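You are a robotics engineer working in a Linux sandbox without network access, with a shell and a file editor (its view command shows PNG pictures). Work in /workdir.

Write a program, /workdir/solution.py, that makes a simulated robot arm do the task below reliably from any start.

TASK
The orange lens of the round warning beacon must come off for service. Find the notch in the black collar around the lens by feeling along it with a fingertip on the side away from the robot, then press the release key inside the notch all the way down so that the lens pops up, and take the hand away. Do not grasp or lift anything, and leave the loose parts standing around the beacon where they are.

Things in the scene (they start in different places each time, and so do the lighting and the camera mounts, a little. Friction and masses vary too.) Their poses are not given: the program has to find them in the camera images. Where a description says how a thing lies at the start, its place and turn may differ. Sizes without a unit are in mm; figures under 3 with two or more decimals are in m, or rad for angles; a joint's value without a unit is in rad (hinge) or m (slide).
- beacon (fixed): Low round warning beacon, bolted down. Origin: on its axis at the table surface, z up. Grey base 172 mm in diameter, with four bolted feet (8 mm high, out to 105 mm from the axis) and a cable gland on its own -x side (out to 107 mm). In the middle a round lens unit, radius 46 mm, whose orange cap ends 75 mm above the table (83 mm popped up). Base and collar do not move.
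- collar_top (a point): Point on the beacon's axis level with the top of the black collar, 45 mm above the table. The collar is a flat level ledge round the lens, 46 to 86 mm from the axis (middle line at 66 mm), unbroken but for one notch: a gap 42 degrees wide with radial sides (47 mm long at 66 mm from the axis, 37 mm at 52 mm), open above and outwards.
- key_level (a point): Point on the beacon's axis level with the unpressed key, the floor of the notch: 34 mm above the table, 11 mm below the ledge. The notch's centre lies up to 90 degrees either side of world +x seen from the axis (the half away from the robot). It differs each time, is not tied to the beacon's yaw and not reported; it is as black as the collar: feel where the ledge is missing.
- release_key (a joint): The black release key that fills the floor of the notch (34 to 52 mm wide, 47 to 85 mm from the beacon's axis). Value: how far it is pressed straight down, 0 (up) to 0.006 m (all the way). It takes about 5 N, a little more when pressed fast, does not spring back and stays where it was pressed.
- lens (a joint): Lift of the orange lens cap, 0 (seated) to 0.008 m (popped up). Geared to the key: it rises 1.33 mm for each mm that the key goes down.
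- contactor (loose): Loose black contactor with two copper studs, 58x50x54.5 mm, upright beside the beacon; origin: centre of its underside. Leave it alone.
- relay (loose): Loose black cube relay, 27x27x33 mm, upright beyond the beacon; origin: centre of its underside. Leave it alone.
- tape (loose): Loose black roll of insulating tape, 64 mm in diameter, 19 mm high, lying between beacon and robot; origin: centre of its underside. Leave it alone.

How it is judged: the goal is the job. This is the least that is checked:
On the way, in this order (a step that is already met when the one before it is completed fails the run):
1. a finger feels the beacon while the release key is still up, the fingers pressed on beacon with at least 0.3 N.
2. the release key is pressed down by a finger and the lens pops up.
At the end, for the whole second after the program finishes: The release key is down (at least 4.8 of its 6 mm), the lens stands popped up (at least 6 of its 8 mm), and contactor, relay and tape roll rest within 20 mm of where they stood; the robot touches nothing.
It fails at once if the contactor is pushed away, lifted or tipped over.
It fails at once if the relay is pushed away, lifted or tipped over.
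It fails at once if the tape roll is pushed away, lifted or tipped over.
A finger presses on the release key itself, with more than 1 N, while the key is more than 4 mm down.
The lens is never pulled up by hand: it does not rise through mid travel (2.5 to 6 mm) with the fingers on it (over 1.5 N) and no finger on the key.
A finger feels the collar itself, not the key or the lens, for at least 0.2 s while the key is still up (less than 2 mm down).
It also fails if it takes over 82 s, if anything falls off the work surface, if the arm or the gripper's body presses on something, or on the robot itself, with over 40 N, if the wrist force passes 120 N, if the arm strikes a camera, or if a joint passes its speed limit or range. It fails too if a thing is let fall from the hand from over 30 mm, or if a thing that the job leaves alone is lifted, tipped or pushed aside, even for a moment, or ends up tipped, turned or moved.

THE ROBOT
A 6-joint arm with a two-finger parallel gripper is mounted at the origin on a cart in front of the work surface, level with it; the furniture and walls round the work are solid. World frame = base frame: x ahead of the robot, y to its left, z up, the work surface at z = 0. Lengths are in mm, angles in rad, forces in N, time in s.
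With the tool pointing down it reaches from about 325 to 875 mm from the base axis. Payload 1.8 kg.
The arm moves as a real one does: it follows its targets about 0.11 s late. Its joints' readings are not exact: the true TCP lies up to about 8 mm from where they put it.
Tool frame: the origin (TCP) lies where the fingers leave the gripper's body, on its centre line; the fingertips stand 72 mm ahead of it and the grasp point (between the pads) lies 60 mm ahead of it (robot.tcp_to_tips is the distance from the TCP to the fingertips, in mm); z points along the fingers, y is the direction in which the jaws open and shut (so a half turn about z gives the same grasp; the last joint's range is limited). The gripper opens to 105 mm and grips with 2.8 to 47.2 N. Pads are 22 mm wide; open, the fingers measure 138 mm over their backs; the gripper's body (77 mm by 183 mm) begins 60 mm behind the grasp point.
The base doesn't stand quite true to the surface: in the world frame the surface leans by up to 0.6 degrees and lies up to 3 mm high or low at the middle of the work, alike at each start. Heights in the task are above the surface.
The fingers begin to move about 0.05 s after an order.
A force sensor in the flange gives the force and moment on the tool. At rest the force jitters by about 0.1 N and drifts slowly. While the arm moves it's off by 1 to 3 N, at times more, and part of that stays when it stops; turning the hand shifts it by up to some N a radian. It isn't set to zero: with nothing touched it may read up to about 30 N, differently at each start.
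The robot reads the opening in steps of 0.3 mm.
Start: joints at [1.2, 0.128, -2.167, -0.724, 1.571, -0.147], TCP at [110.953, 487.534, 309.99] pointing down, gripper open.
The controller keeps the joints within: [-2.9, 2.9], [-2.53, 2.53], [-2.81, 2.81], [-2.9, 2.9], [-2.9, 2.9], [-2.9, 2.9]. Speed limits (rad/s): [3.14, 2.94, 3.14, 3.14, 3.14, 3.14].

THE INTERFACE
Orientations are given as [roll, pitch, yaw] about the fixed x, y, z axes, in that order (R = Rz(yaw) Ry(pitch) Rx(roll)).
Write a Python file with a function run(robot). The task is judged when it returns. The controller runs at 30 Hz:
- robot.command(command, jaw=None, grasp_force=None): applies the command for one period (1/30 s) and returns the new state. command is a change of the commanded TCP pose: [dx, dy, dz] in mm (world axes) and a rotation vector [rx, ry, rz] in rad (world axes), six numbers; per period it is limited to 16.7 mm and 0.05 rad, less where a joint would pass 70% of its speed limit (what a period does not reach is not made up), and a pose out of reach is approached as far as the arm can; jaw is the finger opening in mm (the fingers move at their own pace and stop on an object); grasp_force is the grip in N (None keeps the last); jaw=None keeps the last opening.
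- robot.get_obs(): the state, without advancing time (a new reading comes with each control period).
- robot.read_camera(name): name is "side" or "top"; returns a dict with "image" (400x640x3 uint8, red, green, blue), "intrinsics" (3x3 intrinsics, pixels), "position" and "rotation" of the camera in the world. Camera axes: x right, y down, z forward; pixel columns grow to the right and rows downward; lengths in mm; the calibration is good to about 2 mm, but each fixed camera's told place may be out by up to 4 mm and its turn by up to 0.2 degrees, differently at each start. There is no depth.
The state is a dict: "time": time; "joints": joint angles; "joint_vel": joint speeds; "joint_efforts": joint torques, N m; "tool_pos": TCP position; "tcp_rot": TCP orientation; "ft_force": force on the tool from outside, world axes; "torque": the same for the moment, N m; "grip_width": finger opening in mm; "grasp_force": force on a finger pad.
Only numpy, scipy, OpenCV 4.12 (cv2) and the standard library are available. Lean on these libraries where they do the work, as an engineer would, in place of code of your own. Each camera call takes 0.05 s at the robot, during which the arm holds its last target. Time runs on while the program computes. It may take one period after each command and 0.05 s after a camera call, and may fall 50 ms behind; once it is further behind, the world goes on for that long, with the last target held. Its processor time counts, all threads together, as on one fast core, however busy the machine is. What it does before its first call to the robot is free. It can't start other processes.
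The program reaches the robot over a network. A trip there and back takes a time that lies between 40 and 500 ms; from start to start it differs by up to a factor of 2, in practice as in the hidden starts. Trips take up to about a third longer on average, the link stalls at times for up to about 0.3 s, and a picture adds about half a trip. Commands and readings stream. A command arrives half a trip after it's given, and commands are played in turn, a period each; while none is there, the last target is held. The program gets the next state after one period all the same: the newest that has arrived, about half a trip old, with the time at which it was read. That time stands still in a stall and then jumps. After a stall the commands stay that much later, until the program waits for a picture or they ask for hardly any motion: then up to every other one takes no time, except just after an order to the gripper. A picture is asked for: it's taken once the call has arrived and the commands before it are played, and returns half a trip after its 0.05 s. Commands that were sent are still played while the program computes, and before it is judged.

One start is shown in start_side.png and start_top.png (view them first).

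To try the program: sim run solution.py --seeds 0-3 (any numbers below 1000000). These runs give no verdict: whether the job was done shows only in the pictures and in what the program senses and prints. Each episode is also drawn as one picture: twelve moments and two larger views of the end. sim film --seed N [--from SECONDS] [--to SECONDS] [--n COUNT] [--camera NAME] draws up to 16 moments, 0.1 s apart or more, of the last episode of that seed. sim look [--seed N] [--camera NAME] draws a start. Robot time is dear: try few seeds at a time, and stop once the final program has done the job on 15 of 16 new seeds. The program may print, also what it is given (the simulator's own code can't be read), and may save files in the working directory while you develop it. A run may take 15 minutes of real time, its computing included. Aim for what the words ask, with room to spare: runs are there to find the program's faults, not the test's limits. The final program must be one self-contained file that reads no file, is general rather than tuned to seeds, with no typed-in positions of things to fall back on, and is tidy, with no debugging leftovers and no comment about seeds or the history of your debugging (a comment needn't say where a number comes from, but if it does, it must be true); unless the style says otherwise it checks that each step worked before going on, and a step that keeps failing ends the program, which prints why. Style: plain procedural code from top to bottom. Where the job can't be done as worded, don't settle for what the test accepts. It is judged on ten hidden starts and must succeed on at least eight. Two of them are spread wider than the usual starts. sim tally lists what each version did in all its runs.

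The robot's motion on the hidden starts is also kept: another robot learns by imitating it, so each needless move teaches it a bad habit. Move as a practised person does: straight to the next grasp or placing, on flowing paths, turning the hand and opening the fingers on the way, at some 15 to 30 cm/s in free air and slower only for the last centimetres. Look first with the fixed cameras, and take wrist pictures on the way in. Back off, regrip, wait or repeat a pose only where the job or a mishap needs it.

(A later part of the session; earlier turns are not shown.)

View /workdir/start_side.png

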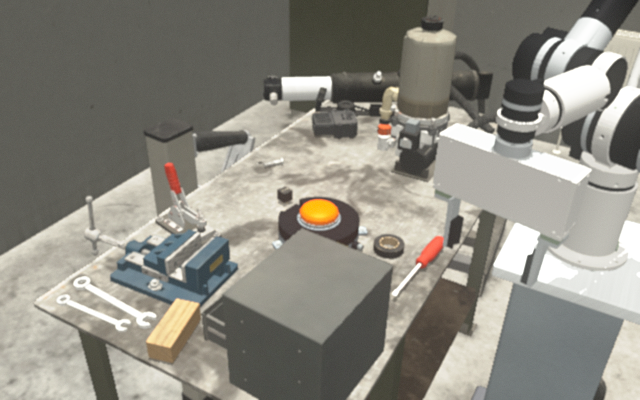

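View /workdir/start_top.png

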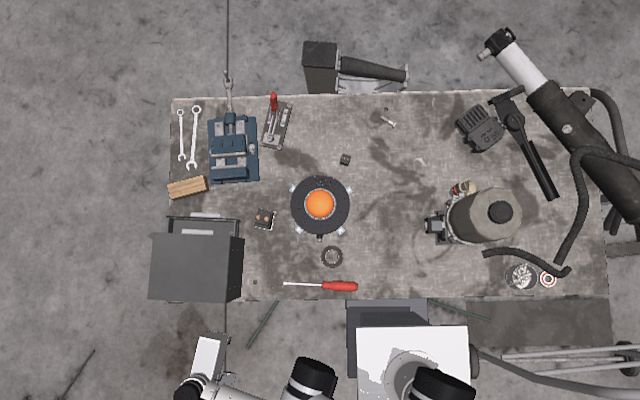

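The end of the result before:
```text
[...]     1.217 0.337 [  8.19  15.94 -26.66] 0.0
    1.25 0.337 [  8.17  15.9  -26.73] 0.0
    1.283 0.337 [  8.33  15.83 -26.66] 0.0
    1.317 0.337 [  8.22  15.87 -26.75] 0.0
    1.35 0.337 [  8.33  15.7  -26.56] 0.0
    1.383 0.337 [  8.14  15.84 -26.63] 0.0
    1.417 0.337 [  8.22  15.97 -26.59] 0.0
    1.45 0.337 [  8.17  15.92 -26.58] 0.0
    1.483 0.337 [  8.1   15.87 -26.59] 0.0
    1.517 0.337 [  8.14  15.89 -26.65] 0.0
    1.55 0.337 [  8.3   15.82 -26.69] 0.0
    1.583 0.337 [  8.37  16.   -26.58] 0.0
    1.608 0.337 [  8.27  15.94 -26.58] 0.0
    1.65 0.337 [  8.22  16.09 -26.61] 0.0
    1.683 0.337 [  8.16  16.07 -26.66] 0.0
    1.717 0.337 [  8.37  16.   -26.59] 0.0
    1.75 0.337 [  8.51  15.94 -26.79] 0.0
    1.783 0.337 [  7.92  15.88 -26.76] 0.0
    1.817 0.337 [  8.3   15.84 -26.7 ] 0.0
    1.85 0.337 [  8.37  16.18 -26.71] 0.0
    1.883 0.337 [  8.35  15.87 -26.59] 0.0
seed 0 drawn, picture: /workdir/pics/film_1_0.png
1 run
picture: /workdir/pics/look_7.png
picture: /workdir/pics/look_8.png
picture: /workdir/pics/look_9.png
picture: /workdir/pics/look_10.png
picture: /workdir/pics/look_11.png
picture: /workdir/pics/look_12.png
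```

```bash
cd /workdir; python3 -c "
import cv2,numpy as np,pickle
ims=[cv2.imread(f'pics/look_{i}.png') for i in range(7,13)]
cv2.imwrite('m.png',np.vstack([np.hstack(ims[i:i+2]) for i in (0,2,4)]))
c=pickle.load(open('dev/c0.pkl','rb'))
cv2.imwrite('z.png',cv2.resize(np.hstack([c[k]['image'][160:300,410:570,::-1] for k in('side','side2')]),None,fx=5,fy=5,interpolation=cv2.INTER_CUBIC))
cv2.imwrite('m2.png',cv2.resize(np.vstack([c[k]['image'][...,::-1] for k in('side','top')]),None,fx=2,fy=2,interpolation=cv2.INTER_CUBIC))
"
```

View /workdir/m.png

View /workdir/z.png

View /workdir/m2.png

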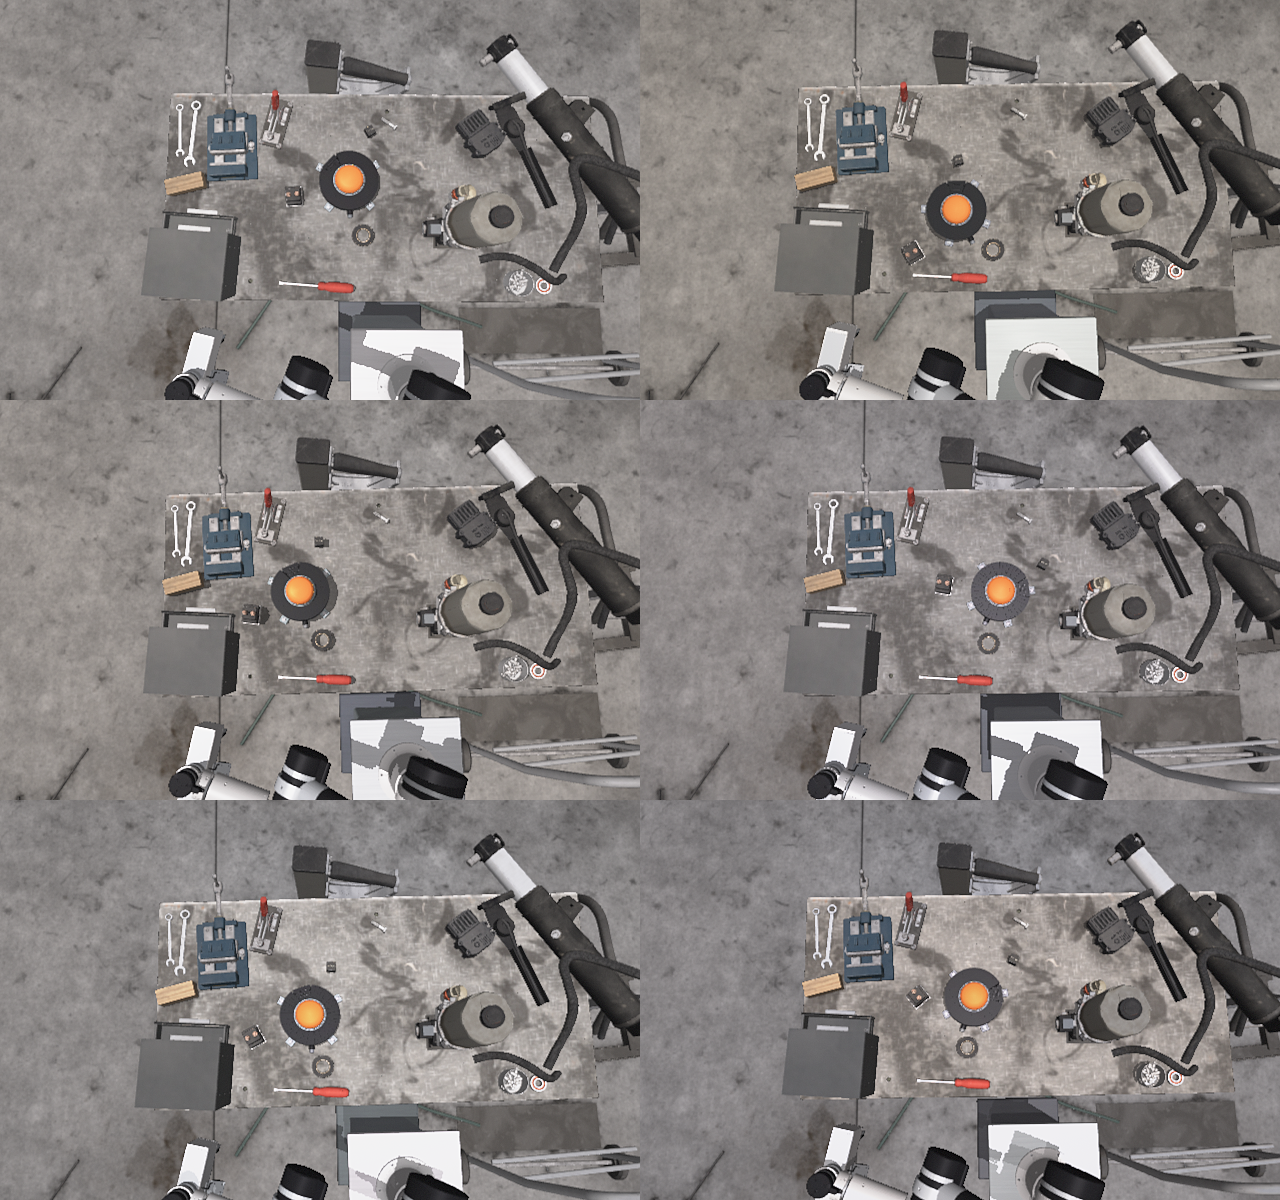

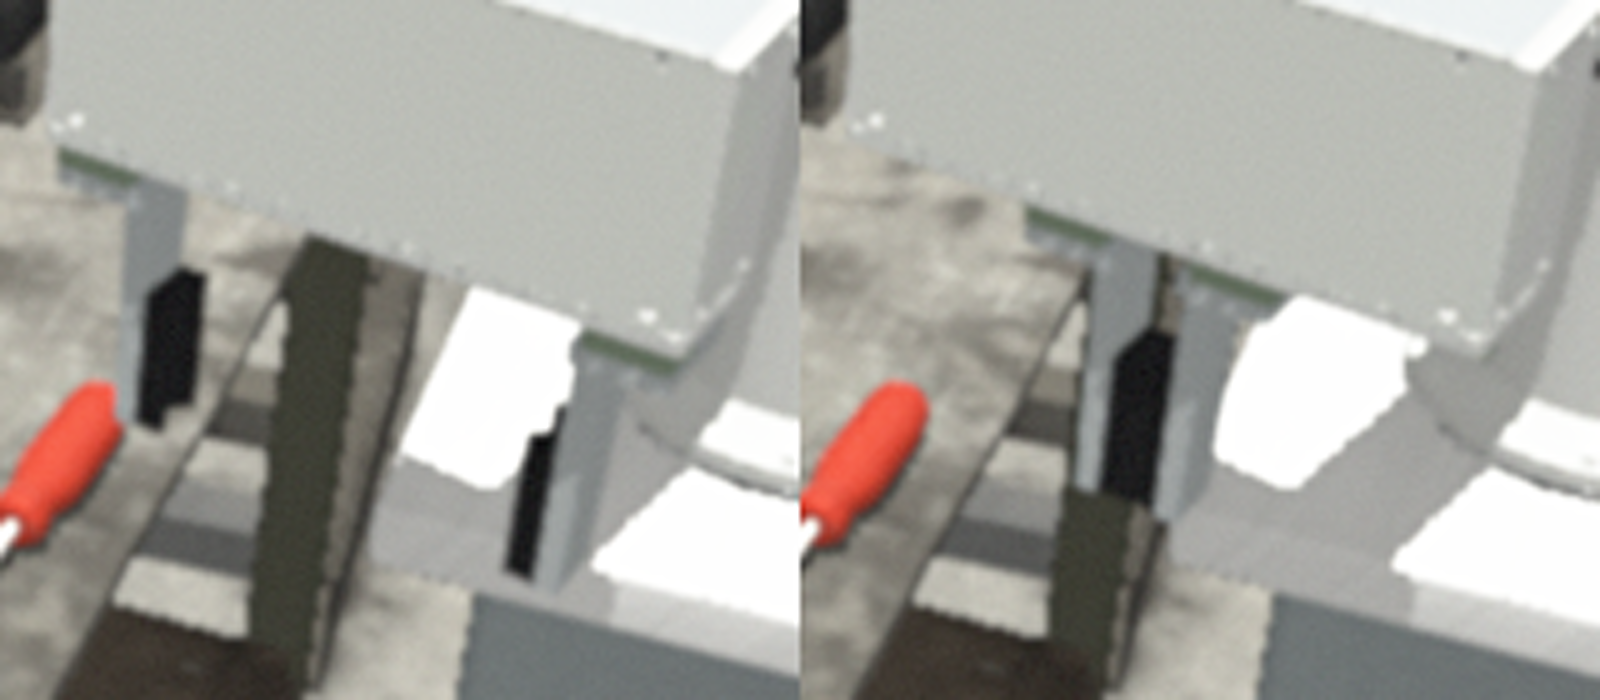

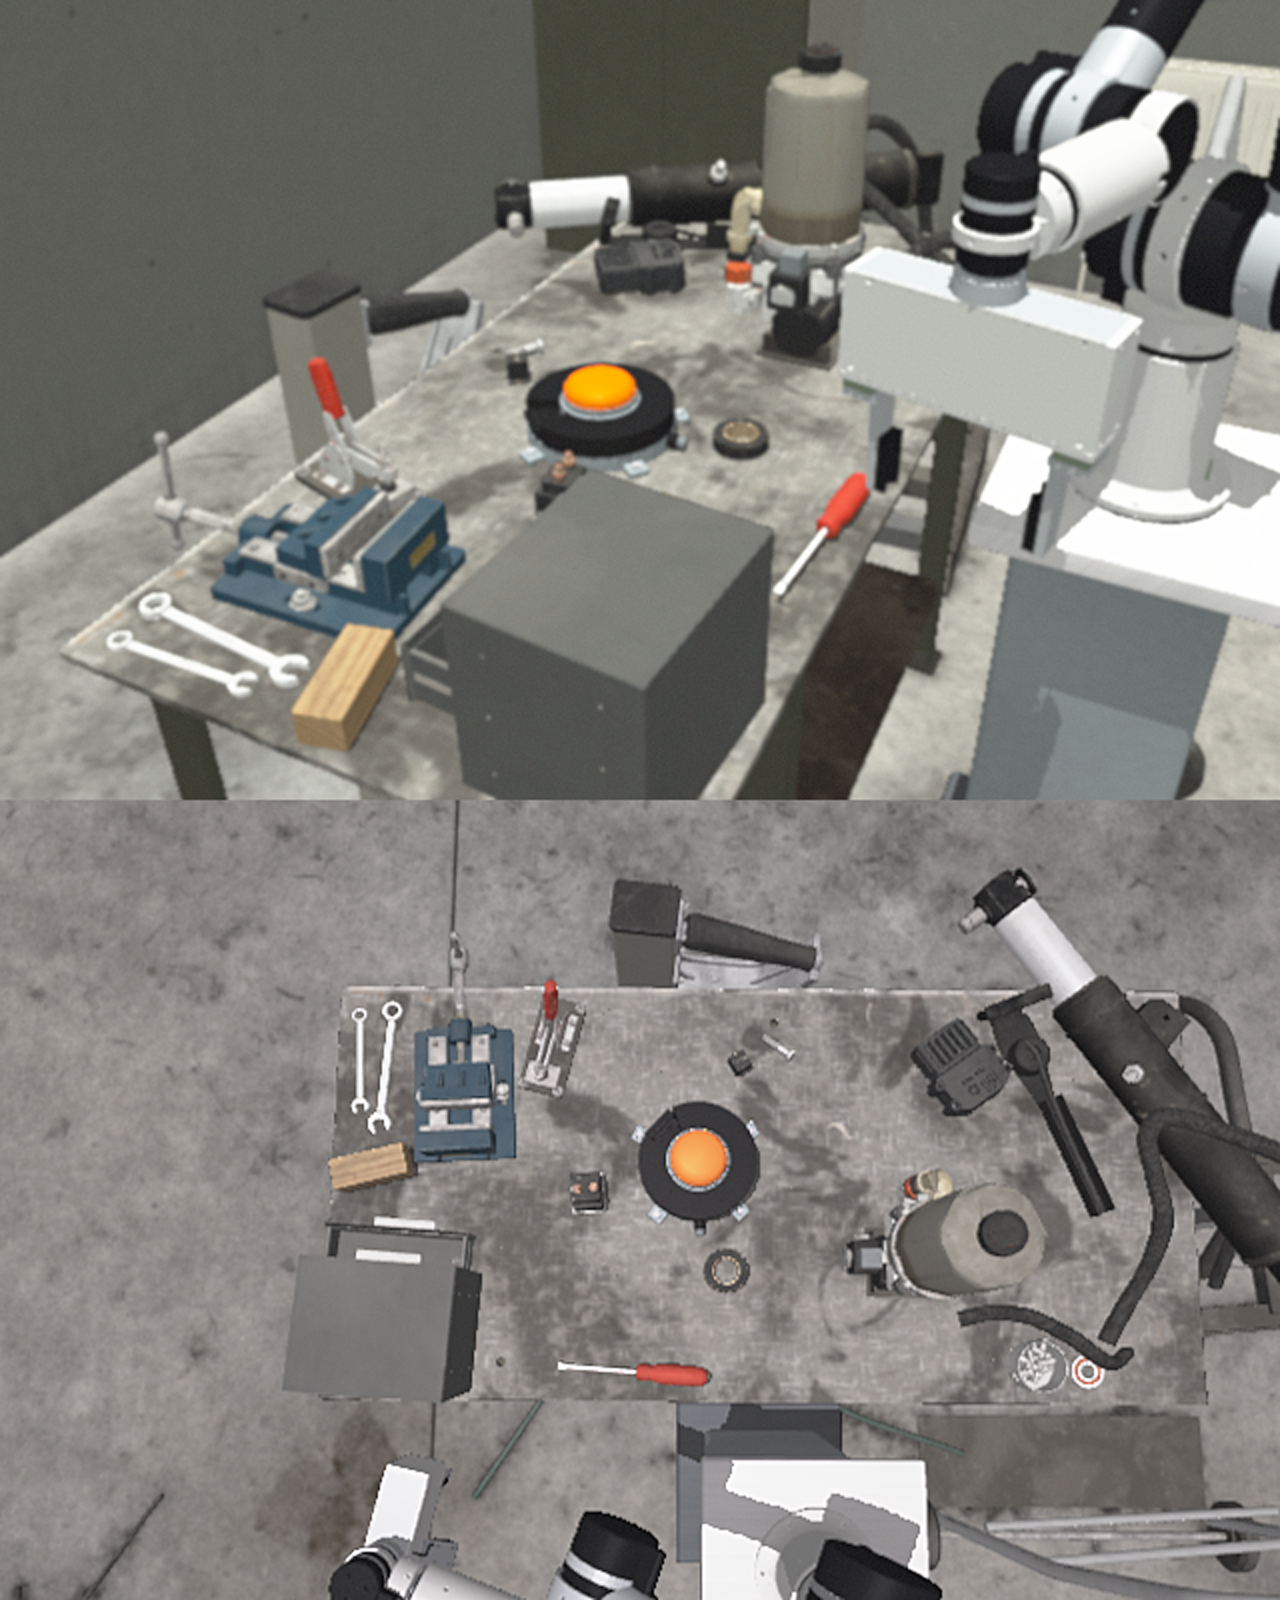

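```bash
cd /workdir; cat > dev/tri.py <<'E'
import pickle,numpy as np,cv2
from scipy.spatial.transform import Rotation as R
c=pickle.load(open('dev/c0.pkl','rb'))
def ray(k,uv):
    d=R.from_euler('xyz',c[k]['rotation']).apply(np.linalg.solve(c[k]['intrinsics'],[*uv,1]));return c[k]['position'],d/np.linalg.norm(d)
def tri(s,t):
    A=0;b=0;rs=[ray('side',np.array(s)/2-.25),ray('top',(np.array(t)-[0,800])/2-.25)]
    for p,d in rs:
        M=np.eye(3)-np.outer(d,d);A=A+M;b=b+M@p
    x=np.linalg.solve(A,b);return x.round(),[round(np.linalg.norm(np.cross(x-p,d)),1) for p,d in rs]
print('box',tri((773,528),(443,1399)),tri((590,473),(455,1268)),tri((645,688),(284,1389)),tri((443,603),(300,1257)))
print('lub',tri((820,52),(1003,1233)),tri((790,258),(865,1255)))
print('clamp',tri((318,360),(551,983)))
print('lens',tri((599,383),(697,1158)))
print('post',tri((312,293),(645,905)))
print('vise',tri((443,500),(490,1147)))
print('grip',tri((878,249),(430,1470)),tri((843,268),(391,1463)))
for k in('top','side'):
    h=cv2.cvtColor(c[k]['image'],cv2.COLOR_RGB2HSV)
    print(k); r=179 if k=='top' else 193; 
    for u in (range(315,352) if k=='top' else range(275,300)): print(u,c[k]['image'][r,u],h[r,u])
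E
python3 dev/tri.py
```

```text
box (array([246., 491., 174.]), [np.float64(3.1), np.float64(3.1)]) (array([411., 482., 173.]), [np.float64(1.5), np.float64(1.5)]) (array([258., 690., 175.]), [np.float64(2.8), np.float64(2.8)]) (array([424., 679., 179.]), [np.float64(1.7), np.float64(1.7)])
lub (array([ 441., -147.,  366.]), [np.float64(0.5), np.float64(0.5)]) (array([432., -47., 148.]), [np.float64(1.9), np.float64(1.9)])
clamp (array([804., 371., 136.]), [np.float64(4.2), np.float64(4.2)])
lens (array([577., 168.,  55.]), [np.float64(1.3), np.float64(1.3)])
post (array([919., 242., 135.]), [np.float64(3.9), np.float64(3.9)])
vise (array([587., 460.,  78.]), [np.float64(1.4), np.float64(1.4)])
grip (array([194., 449., 402.]), [np.float64(3.5), np.float64(3.5)]) (array([203., 489., 403.]), [np.float64(1.0), np.float64(1.0)])
top
315 [117 111 109] [  8  17 117]
316 [115 109 106] [ 10  20 115]
317 [119 113 111] [  8  17 119]
318 [122 117 114] [ 11  17 122]
319 [81 77 78] [173  13  81]
320 [53 53 55] [120   9  55]
321 [61 60 63] [130  12  63]
322 [63 62 64] [135   8  64]
323 [61 61 62] [120   4  62]
324 [63 61 64] [140  12  64]
325 [66 64 66] [150   8  66]
326 [62 61 64] [130  12  64]
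327 [63 62 63] [150   4  63]
328 [61 59 62] [140  12  62]
329 [63 61 63] [150   8  63]
330 [63 60 63] [150  12  63]
331 [59 55 59] [150  17  59]
332 [41 39 42] [140  18  42]
333 [186 197 206] [104  25 206]
334 [159 164 169] [105  15 169]
335 [240 138  89] [ 10 160 240]
336 [245 143  70] [ 13 182 245]
337 [246 156  81] [ 14 171 246]
338 [246 167  90] [ 15 162 246]
339 [247 176  96] [ 16 156 247]
340 [247 182 101] [ 17 151 247]
341 [247 186 104] [ 17 148 247]
342 [247 183 103] [ 17 149 247]
343 [247 185 104] [ 17 148 247]
344 [247 184 104] [ 17 148 247]
345 [247 184 104] [ 17 148 247]
346 [247 184 103] [ 17 149 247]
347 [247 184 104] [ 17 148 247]
348 [247 183 102] [ 17 150 247]
349 [247 180  99] [ 16 153 247]
350 [247 177  97] [ 16 155 247]
351 [247 175  96] [ 16 156 247]
side
275 [50 48 50] [150  10  50]
276 [44 43 43] [ 0  6 44]
277 [44 43 47] [128  22  47]
278 [45 46 49] [113  21  49]
279 [41 43 46] [108  28  46]
280 [65 46 47] [178  75  65]
281 [166  84  43] [ 10 189 166]
282 [255 133  18] [ 15 237 255]
283 [255 158   0] [ 19 255 255]
284 [255 168   0] [ 20 255 255]
285 [255 177   0] [ 21 255 255]
286 [255 180   0] [ 21 255 255]
287 [255 186   0] [ 22 255 255]
288 [255 185   0] [ 22 255 255]
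289 [255 187   0] [ 22 255 255]
290 [255 186   0] [ 22 255 255]
291 [255 189   0] [ 22 255 255]
292 [255 188   0] [ 22 255 255]
293 [255 188   0] [ 22 255 255]
294 [255 189   0] [ 22 255 255]
295 [255 189   0] [ 22 255 255]
296 [255 189   0] [ 22 255 255]
297 [255 189   0] [ 22 255 255]
298 [255 190   0] [ 22 255 255]
299 [255 188   0] [ 22 255 255]
```

```bash
cd /workdir; cat > dev/p1.py <<'E'
import pickle, numpy as np, cv2
from scipy.spatial.transform import Rotation as R
def run(robot):
    log=[]
    c=robot.read_camera('top')
    m=cv2.inRange(cv2.cvtColor(c['image'],cv2.COLOR_RGB2HSV),(8,110,150),(30,255,255))
    n,l,s,ce=cv2.connectedComponentsWithStats(m); k=1+np.argmax(s[1:,4])
    d=R.from_euler('xyz',c['rotation']).apply(np.linalg.solve(c['intrinsics'],[*ce[k],1]))
    ax=c['position']+d*(62-c['position'][2])/d[2]; print(ax)
    o=robot.get_obs(); cmd=o['tool_pos'].copy()
    def go(p,ph,rv=(0,0,0)):
        o=robot.command([*(p-cmd),*rv],jaw=0); cmd[:]=p
        log.append([ph,o['time'],*cmd,*o['tool_pos'],*o['ft_force'],*o['torque'],*o['tcp_rot']]); return o
    def ring(a,z): return np.array([ax[0]+78*np.cos(a),ax[1]+78*np.sin(a),z])
    try:
        a=np.radians(110); p0=cmd.copy(); p3=ring(a,45+71.5+15); p2=ring(a,p0[2])
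        rv=(R.from_euler('xyz',[np.pi,0,np.pi/2])*R.from_euler('xyz',o['tcp_rot']).inv()).as_rotvec(); u0=0
        for t in np.linspace(0,1,90):
            u=t*t*(3-2*t); o=go((1-u)**2*p0+2*u*(1-u)*p2+u*u*p3,0,rv*(u-u0)); u0=u
        F=[go(cmd.copy(),1)['ft_force'] for i in range(25)]; f0=np.mean(F[-5:],0)
        for i in range(200):
            o=go(cmd-[0,0,.17],2)
            if o['ft_force'][2]-f0[2]>4:break
        for i in range(25): o=go(cmd.copy(),3)
        pickle.dump({n:robot.read_camera(n) for n in('top','side')},open('dev/c1.pkl','wb'))
        low=0
        for i in range(260):
            f=o['ft_force']-f0
            a-=min(i/15,1)*.7/78
            o=go(ring(a,cmd[2]+np.clip(.003*(f[2]-8),-.05,.1)),4)
            low=low+1 if f[2]<2 else 0
            if np.hypot(*f[:2])>25 or low>8:break
        for i in range(15): o=go(cmd.copy(),5)
        for i in range(110):
            o=go(cmd-[0,0,.2],6)
            if o['ft_force'][2]-f0[2]>12:break
        for i in range(15): o=go(cmd.copy(),7)
        for i in range(40): o=go(cmd+[0,0,min(i*.4,4)],8)
    finally: np.save('dev/log.npy',log)
E
sim run dev/p1.py --seeds 0; python3 -c "import matplotlib; print('mpl')"; python3 -c "
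import numpy as np
np.set_printoptions(suppress=True,linewidth=200,precision=2)
L=np.load('dev/log.npy');f0=L[L[:,0]==1][-5:,8:14].mean(0)
for r in L[::4]: print(int(r[0]),'%.2f'%r[1],r[2:5],r[5:8],r[8:11]-f0[:3])
"
```

```text
seed 0: ran (19.11 s)
  peaks (forces smoothed over 0.04 s; joint_speed as a share of its limit): {'wrist_N': 22.45, 'joint_speed': 0.25}
  printed:
    [577.09528167 167.99766462  62.        ]
seed 0 drawn, picture: /workdir/pics/film_2_0.png
1 run
0 0.13 [110.8  487.14 309.08] [110.81 487.14 309.08] [ 1.94 -0.18 -0.08]
0 0.27 [115.96 484.26 309.07] [110.81 487.14 309.08] [ 2.04 -0.15 -0.22]
0 0.40 [130.61 476.07 308.99] [114.25 486.32 309.21] [ 0.62  0.18 -0.26]
0 0.53 [153.36 463.34 308.64] [129.41 479.5  310.49] [ 1.04  0.98 -1.21]
0 0.67 [182.63 446.97 307.79] [151.86 466.65 310.44] [0.94 0.81 0.16]
0 0.80 [216.76 427.89 306.13] [180.81 450.7  310.02] [ 0.71  0.65 -0.55]
0 0.93 [254.05 407.03 303.39] [214.73 431.93 308.72] [ 0.97  0.08 -1.2 ]
0 1.07 [292.91 385.3  299.3 ] [251.85 411.07 308.61] [ 0.94  1.32 -0.06]
0 1.20 [331.84 363.53 293.64] [289.73 388.41 305.81] [ 2.07  1.23 -0.1 ]
0 1.32 [369.5  342.47 286.26] [324.18 366.22 297.22] [ 0.23  0.25 -0.64]
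0 1.47 [404.78 322.74 277.09] [364.45 344.   289.61] [ 1.16  0.27 -0.25]
0 1.60 [436.78 304.85 266.17] [399.95 324.27 280.62] [1.06 1.16 0.04]
0 1.73 [464.87 289.14 253.62] [432.26 306.29 269.81] [ 1.56  0.82 -0.15]
0 1.87 [488.67 275.83 239.67] [460.72 290.44 257.36] [ 1.18  0.24 -0.04]
0 2.00 [508.04 265.   224.66] [484.92 276.96 243.51] [0.69 0.1  0.08]
0 2.13 [523.09 256.58 209.01] [504.72 265.93 228.59] [0.37 0.42 0.26]
0 2.27 [534.15 250.39 193.25] [520.19 257.33 213.02] [0.23 0.49 0.56]
0 2.40 [541.71 246.16 177.97] [531.65 250.97 197.28] [ 0.4  0.3 -0.4]
0 2.53 [546.41 243.54 163.8 ] [539.56 246.58 181.95] [-0.86  0.05  0.43]
0 2.67 [548.95 242.11 151.43] [544.89 243.91 167.77] [0.18 0.29 0.  ]
0 2.80 [550.06 241.49 141.52] [548.24 242.56 154.13] [ 0.71  0.11 -0.45]
0 2.93 [550.38 241.31 134.72] [549.6  241.85 142.85] [ 0.5   0.48 -0.01]
0 3.07 [550.42 241.29 131.63] [550.15 241.67 135.68] [ 0.46  0.4  -0.05]
1 3.20 [550.42 241.29 131.5 ] [550.32 241.66 132.49] [ 0.08 -0.12 -0.06]
1 3.33 [550.42 241.29 131.5 ] [550.57 241.73 132.51] [0.16 0.1  0.11]
1 3.47 [550.42 241.29 131.5 ] [550.61 241.72 132.54] [-0.07  0.17 -0.03]
1 3.60 [550.42 241.29 131.5 ] [550.61 241.71 132.54] [-0.07  0.11  0.08]
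1 3.73 [550.42 241.29 131.5 ] [550.62 241.7  132.54] [0.09 0.12 0.  ]
1 3.87 [550.42 241.29 131.5 ] [550.62 241.7  132.54] [0.01 0.   0.01]
2 4.00 [550.42 241.29 131.16] [550.62 241.7  132.54] [-0.12  0.17 -0.01]
2 4.13 [550.42 241.29 130.48] [550.62 241.7  132.54] [ 0.13 -0.11  0.29]
2 4.27 [550.42 241.29 129.8 ] [550.74 241.73 131.98] [ 0.22 -0.05  0.1 ]
2 4.40 [550.42 241.29 129.12] [550.58 241.69 130.73] [-0.21  0.18 -0.06]
2 4.53 [550.42 241.29 128.44] [550.57 241.68 130.01] [ 0.07  0.23 -0.2 ]
2 4.67 [550.42 241.29 127.76] [550.58 241.69 129.39] [-0.02 -0.16 -0.16]
2 4.80 [550.42 241.29 127.08] [550.57 241.68 128.71] [ 0.06  0.15 -0.08]
2 4.93 [550.42 241.29 126.4 ] [550.56 241.68 128.01] [0.14 0.36 0.04]
2 5.07 [550.42 241.29 125.72] [550.55 241.68 127.32] [ 0.01 -0.01 -0.09]
2 5.20 [550.42 241.29 125.04] [550.53 241.67 126.63] [-0.2  -0.06 -0.06]
2 5.33 [550.42 241.29 124.36] [550.52 241.67 125.94] [-0.04  0.03  0.13]
2 5.46 [550.42 241.29 123.68] [550.51 241.66 125.29] [-0.13 -0.16  0.2 ]
2 5.60 [550.42 241.29 123.  ] [550.49 241.66 124.55] [-0.11 -0.1   0.1 ]
2 5.72 [550.42 241.29 122.32] [550.47 241.65 123.9 ] [ 0.22 -0.11  0.29]
2 5.87 [550.42 241.29 121.64] [550.44 241.65 123.16] [0.17 0.12 0.25]
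2 6.00 [550.42 241.29 120.96] [550.42 241.64 122.46] [0.47 0.23 0.31]
2 6.13 [550.42 241.29 120.28] [550.4  241.63 121.76] [0.02 0.19 0.02]
2 6.27 [550.42 241.29 119.6 ] [550.37 241.62 121.06] [ 0.12 -0.05 -0.03]
2 6.40 [550.42 241.29 118.92] [550.96 241.8  120.84] [0.21 0.15 0.02]
2 6.53 [550.42 241.29 118.24] [550.94 241.79 120.14] [0.06 0.03 0.24]
2 6.67 [550.42 241.29 117.56] [550.9  241.78 119.43] [0.22 0.16 0.08]
2 6.80 [550.42 241.29 116.88] [550.87 241.77 118.72] [-0.03  0.35  0.23]
2 6.93 [550.42 241.29 116.2 ] [550.84 241.76 118.02] [0.06 0.45 0.33]
2 7.07 [550.42 241.29 115.52] [550.85 241.77 117.45] [-3.46 -0.75  4.8 ]
3 7.20 [550.42 241.29 115.52] [550.96 241.81 117.35] [-7.6  -1.86  9.44]
3 7.33 [550.42 241.29 115.52] [550.96 241.81 117.33] [-8.5  -2.11 10.11]
3 7.47 [550.42 241.29 115.52] [550.96 241.81 117.33] [-8.41 -2.37 10.25]
3 7.60 [550.42 241.29 115.52] [550.96 241.81 117.33] [-8.47 -2.27 10.28]
3 7.73 [550.42 241.29 115.52] [550.96 241.81 117.33] [-8.34 -2.15 10.33]
3 7.87 [550.42 241.29 115.52] [550.97 241.81 117.33] [-8.43 -2.25 10.19]
4 8.23 [550.55 241.34 115.54] [550.97 241.81 117.34] [-8.26 -2.17 10.29]
4 8.37 [551.34 241.62 115.57] [550.96 241.81 117.33] [-8.37 -2.23 10.1 ]
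4 8.50 [552.84 242.13 115.59] [551.15 241.86 117.41] [-4.25 -0.81  5.62]
4 8.63 [555.07 242.82 115.51] [553.53 242.57 117.68] [-0.17 -0.25 -0.61]
4 8.77 [557.77 243.57 115.43] [555.73 243.24 117.36] [-7.57 -2.21  9.69]
4 8.90 [560.5  244.21 115.41] [558.37 244.02 117.5 ] [-3.81 -1.12  4.26]
4 9.03 [563.24 244.76 115.41] [560.95 244.8  117.46] [-6.36 -2.28  8.07]
4 9.17 [566.01 245.21 115.4 ] [563.6  245.59 117.48] [-6.76 -2.11  8.25]
4 9.30 [568.78 245.55 115.41] [566.21 246.37 117.5 ] [-6.94 -2.36  8.52]
4 9.43 [571.57 245.8  115.42] [568.93 246.93 117.54] [-7.25 -0.61  8.55]
4 9.57 [574.37 245.95 115.42] [571.82 247.06 117.57] [-7.54 -0.63  8.95]
4 9.70 [577.17 246.   115.43] [574.61 247.22 117.6 ] [-7.57 -0.62  8.8 ]
4 9.83 [579.97 245.94 115.44] [577.41 247.32 117.63] [-7.52 -0.27  9.11]
4 9.97 [582.76 245.79 115.45] [580.2  247.33 117.66] [-8.28 -0.12  8.9 ]
4 10.10 [585.55 245.54 115.46] [582.97 247.25 117.69] [-7.82  0.43  9.41]
4 10.23 [588.33 245.18 115.48] [585.77 247.06 117.72] [-7.93  0.81  9.02]
4 10.37 [591.09 244.73 115.49] [588.54 246.78 117.76] [-7.63  0.71  8.87]
4 10.50 [593.84 244.18 115.5 ] [591.27 246.46 117.79] [-7.1   1.33  8.74]
4 10.63 [596.56 243.53 115.51] [594.06 245.96 117.82] [-6.87  1.14  8.85]
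4 10.77 [599.26 242.78 115.52] [596.79 245.35 117.83] [-7.37  1.79  8.97]
4 10.90 [601.93 241.94 115.53] [599.44 244.71 117.85] [-6.87  2.05  8.77]
4 11.03 [604.57 241.   115.53] [601.97 243.96 117.89] [-6.88  2.16  8.6 ]
4 11.17 [607.17 239.97 115.54] [604.8  243.02 117.92] [-7.26  2.53  8.1 ]
4 11.30 [609.73 238.84 115.54] [607.43 242.04 117.96] [-6.93  2.45  8.28]
4 11.43 [612.25 237.62 115.55] [609.98 241.04 118.  ] [-6.    2.81  7.32]
4 11.57 [614.73 236.32 115.54] [612.55 239.86 118.02] [-6.2   3.25  7.95]
4 11.70 [617.16 234.92 115.54] [615.06 238.59 118.06] [-5.88  3.03  7.82]
4 11.83 [619.53 233.44 115.54] [617.52 237.23 118.08] [-5.58  3.25  7.43]
4 11.97 [621.86 231.88 115.53] [619.9  235.77 118.06] [-4.94  3.56  6.95]
4 12.10 [624.12 230.23 115.52] [622.23 234.16 117.97] [-4.07  3.23  5.56]
4 12.23 [626.32 228.5  115.47] [624.45 232.17 117.56] [-1.56  2.5   2.84]
4 12.37 [628.46 226.7  115.39] [626.3  229.29 116.24] [-0.15  0.71 -0.15]
4 12.50 [630.54 224.81 115.29] [628.48 227.18 116.02] [ 0.11  0.74 -0.07]
5 12.63 [631.55 223.85 115.24] [630.64 225.23 116.15] [-0.33  0.74  0.11]
5 12.77 [631.55 223.85 115.24] [631.72 224.13 116.06] [-0.04  0.48 -0.14]
5 12.90 [631.55 223.85 115.24] [631.72 224.08 116.02] [ 0.01  0.79 -0.08]
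5 13.03 [631.55 223.85 115.24] [631.71 224.06 116.  ] [-0.    0.65 -0.12]
6 13.17 [631.55 223.85 114.64] [631.71 224.04 116.  ] [-0.01  0.78 -0.05]
6 13.30 [631.55 223.85 113.84] [631.71 224.04 115.93] [ 0.2   0.5  -0.15]
6 13.43 [631.55 223.85 113.04] [631.31 223.94 114.29] [-0.41  0.74  0.28]
6 13.57 [631.55 223.85 112.24] [630.95 223.85 112.78] [-0.31  0.57  0.03]
6 13.70 [631.55 223.85 111.44] [630.69 223.79 111.7 ] [ 0.06  0.19 -0.32]
6 13.83 [631.55 223.85 110.64] [631.12 223.89 111.58] [-0.12  0.14  0.01]
6 13.97 [631.55 223.85 109.84] [631.9  224.08 111.6 ] [-0.37  0.25  0.26]
6 14.10 [631.55 223.85 109.04] [631.94 224.09 110.88] [-0.31  0.45  0.38]
6 14.23 [631.55 223.85 108.24] [631.93 224.08 110.09] [-0.22  0.25  0.24]
6 14.37 [631.55 223.85 107.44] [631.9  224.08 109.28] [-0.25  0.3   0.21]
6 14.50 [631.55 223.85 106.64] [631.86 224.07 108.45] [-0.01  0.34  0.28]
6 14.63 [631.55 223.85 105.84] [631.8  224.05 107.61] [-0.04 -0.15  0.03]
6 14.77 [631.55 223.85 105.04] [631.85 224.05 107.03] [-3.11 -1.03  4.86]
6 14.90 [631.55 223.85 104.24] [631.84 224.05 106.43] [-3.3  -1.24  5.25]
6 15.03 [631.55 223.85 103.44] [631.83 224.05 105.61] [-2.53 -0.91  5.51]
6 15.17 [631.55 223.85 102.64] [631.81 224.05 104.84] [-2.45 -0.52  5.72]
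6 15.30 [631.55 223.85 101.84] [631.8  224.05 104.09] [-1.69 -0.53  5.76]
6 15.43 [631.55 223.85 101.04] [631.79 224.05 103.34] [-1.32 -0.27  5.86]
6 15.57 [631.55 223.85 100.24] [631.86 224.07 102.52] [-2.63 -1.    6.18]
6 15.70 [631.55 223.85  99.44] [631.89 224.07 101.72] [-3.14 -1.04  6.31]
6 15.83 [631.55 223.85  98.64] [631.9  224.07 100.98] [-3.47 -0.93  8.06]
7 15.96 [631.55 223.85  98.04] [631.99 224.08 100.72] [-8.62 -2.92 14.28]
7 16.10 [631.55 223.85  98.04] [632.06 224.07 100.54] [-11.9   -3.22  18.67]
7 16.23 [631.55 223.85  98.04] [632.06 224.07 100.54] [-12.25  -3.25  18.46]
7 16.37 [631.55 223.85  98.04] [632.06 224.07 100.54] [-12.24  -3.37  18.58]
8 16.50 [631.55 223.85  98.44] [632.06 224.07 100.54] [-12.29  -3.3   18.37]
8 16.63 [631.55 223.85 104.04] [632.06 224.07 100.54] [-12.34  -3.49  18.54]
8 16.77 [631.55 223.85 116.04] [631.99 224.07 101.32] [0.02 1.01 0.04]
8 16.90 [631.55 223.85 132.04] [631.65 223.97 110.13] [ 0.85  0.13 -1.4 ]
8 17.03 [631.55 223.85 148.04] [633.14 224.32 131.24] [-0.12  0.1   0.58]
8 17.17 [631.55 223.85 164.04] [633.21 224.34 150.2 ] [ 0.09  0.37 -0.03]
8 17.30 [631.55 223.85 180.04] [631.78 224.   164.7 ] [-0.37  0.34 -0.69]
8 17.43 [631.55 223.85 196.04] [629.99 223.58 177.42] [-0.44  0.23 -1.69]
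8 17.57 [631.55 223.85 212.04] [630.83 223.78 195.29] [-0.08  1.44 -1.83]
8 17.70 [631.55 223.85 228.04] [631.36 223.9  212.02] [-0.56  0.36 -0.63]
Traceback (most recent call last):
  File "<string>", line 1, in <module>
    import matplotlib; print('mpl')
    ^^^^^^^^^^^^^^^^^
ModuleNotFoundError: No module named 'matplotlib'
```

View /workdir/pics/film_2_0.png

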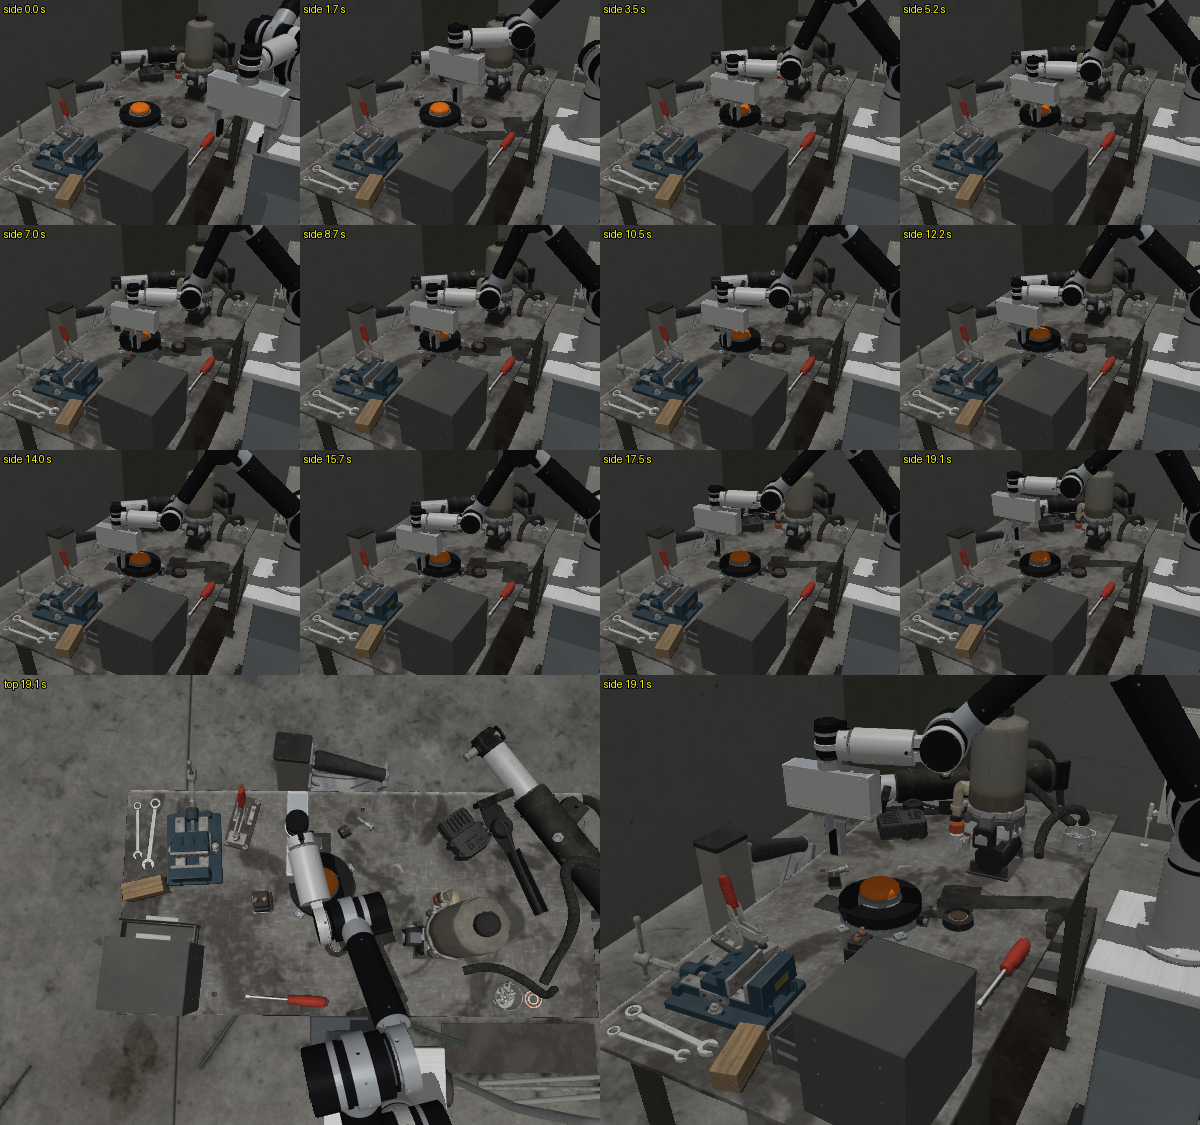

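```bash
cd /workdir; mkdir -p dev/l; for s in $(seq 0 39); do for c in top side; do f=$(sim look --seed $s --camera $c | awk '{print $2}'); mv $f dev/l/${c}_$s.png; done; done
cat > dev/spread.py <<'E'
import pickle,numpy as np,cv2
from scipy.spatial.transform import Rotation as R
c=pickle.load(open('dev/c0.pkl','rb'))['top']
sift=cv2.SIFT_create();k0,d0=sift.detectAndCompute(c['image'][...,::-1].copy(),cv2.rectangle(np.zeros((400,640),np.uint8),(170,92),(600,300),255,-1))
T=[];S=[]
for s in range(40):
    out=[]
    for cam in('side','top'):
        im=cv2.imread(f'dev/l/{cam}_{s}.png')
        m=cv2.inRange(cv2.cvtColor(im,cv2.COLOR_BGR2HSV),(7,120,130),(32,255,255))
        n,l,st,ce=cv2.connectedComponentsWithStats(m);o=1+np.argsort(-st[1:,4]);k=o[0]
        out.append((st[k,2:].tolist(),int(st[o[1],4])))
        (T if cam=='top' else S).append(cv2.resize(cv2.getRectSubPix(im,(150,150) if cam=='top' else (100,66),tuple(ce[k])),(200,200 if cam=='top' else 132),interpolation=cv2.INTER_CUBIC))
    cv2.putText(T[-1],str(s),(3,15),0,.5,(0,255,255),1);cv2.putText(S[-1],str(s),(3,15),0,.5,(255,0,0),1)
    k1,d1=sift.detectAndCompute(im,None);M=cv2.BFMatcher(crossCheck=True).match(d1,d0)
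    H,_=cv2.findHomography(np.float32([k1[x.queryIdx].pt for x in M]),np.float32([k0[x.trainIdx].pt for x in M]),cv2.RANSAC,1.5)
    uv=H@[*ce[k],1];d=R.from_euler('xyz',c['rotation']).apply(np.linalg.solve(c['intrinsics'],uv/uv[2]))
    print(s,(c['position']+d*(62-c['position'][2])/d[2]).round()[:2],out)
cv2.imwrite('m.png',np.vstack([np.hstack(T[i:i+8]) for i in range(0,40,8)]))
cv2.imwrite('m2.png',np.vstack([np.hstack(S[i:i+8]) for i in range(0,40,8)]))
E
python3 dev/spread.py
```

View /workdir/m.png

View /workdir/m2.png

```text
0 [577. 168.] [([37, 23, 685], 115), ([28, 28, 617], 6)]
1 [466. 237.] [([40, 27, 822], 118), ([29, 29, 628], 6)]
2 [531. 296.] [([41, 28, 864], 118), ([28, 28, 596], 4)]
3 [527. 126.] [([37, 23, 660], 113), ([28, 27, 595], 3)]
4 [491. 258.] [([39, 27, 801], 108), ([28, 28, 616], 3)]
5 [523. 195.] [([39, 24, 721], 93), ([28, 28, 585], 4)]
6 [581. 201.] [([37, 24, 718], 108), ([27, 27, 577], 1)]
7 [520. 213.] [([41, 25, 763], 105), ([29, 28, 626], 3)]
8 [531. 231.] [([39, 25, 770], 121), ([27, 28, 592], 6)]
9 [503. 244.] [([41, 26, 833], 120), ([28, 29, 594], 3)]
10 [551. 126.] [([36, 23, 647], 121), ([27, 28, 584], 2)]
11 [555. 156.] [([37, 23, 672], 124), ([28, 29, 617], 7)]
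12 [563. 248.] [([40, 25, 779], 118), ([28, 28, 581], 2)]
13 [546. 263.] [([40, 26, 814], 115), ([28, 28, 610], 4)]
14 [642. 211.] [([38, 23, 694], 118), ([29, 29, 605], 2)]
15 [570. 215.] [([39, 26, 762], 121), ([28, 28, 600], 5)]
16 [523. 164.] [([38, 25, 721], 118), ([28, 27, 588], 4)]
17 [543. 182.] [([38, 25, 734], 124), ([28, 27, 610], 2)]
18 [541. 284.] [([40, 26, 819], 117), ([27, 27, 580], 4)]
19 [517. 188.] [([38, 25, 708], 118), ([28, 28, 585], 1)]
20 [469. 112.] [([37, 25, 728], 121), ([28, 28, 601], 2)]
21 [563. 213.] [([39, 25, 739], 118), ([27, 27, 582], 2)]
22 [573. 157.] [([37, 23, 689], 113), ([27, 28, 587], 5)]
23 [587. 262.] [([40, 25, 773], 129), ([27, 28, 587], 4)]
24 [492. 128.] [([37, 23, 681], 108), ([27, 28, 612], 3)]
25 [520. 174.] [([39, 24, 724], 118), ([27, 28, 602], 1)]
26 [645. 240.] [([39, 24, 742], 118), ([28, 27, 582], 4)]
27 [624.  75.] [([36, 22, 590], 119), ([28, 28, 566], 2)]
28 [561. 154.] [([36, 23, 656], 110), ([28, 28, 607], 4)]
29 [516. 153.] [([38, 23, 698], 121), ([28, 28, 604], 2)]
30 [512. 299.] [([42, 26, 811], 118), ([28, 28, 594], 3)]
31 [566. 187.] [([38, 24, 700], 109), ([27, 27, 576], 6)]
32 [593. 109.] [([37, 22, 637], 110), ([28, 28, 587], 4)]
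33 [529. 213.] [([40, 27, 803], 115), ([28, 28, 607], 4)]
34 [539. 255.] [([40, 26, 796], 112), ([28, 28, 606], 6)]
35 [539. 119.] [([37, 23, 652], 120), ([28, 27, 598], 5)]
36 [477. 283.] [([42, 28, 854], 118), ([28, 28, 613], 4)]
37 [590. 230.] [([40, 25, 755], 113), ([28, 29, 588], 4)]
38 [551. 211.] [([38, 25, 741], 79), ([28, 28, 610], 4)]
39 [524. 145.] [([37, 23, 671], 106), ([28, 28, 602], 4)]
```

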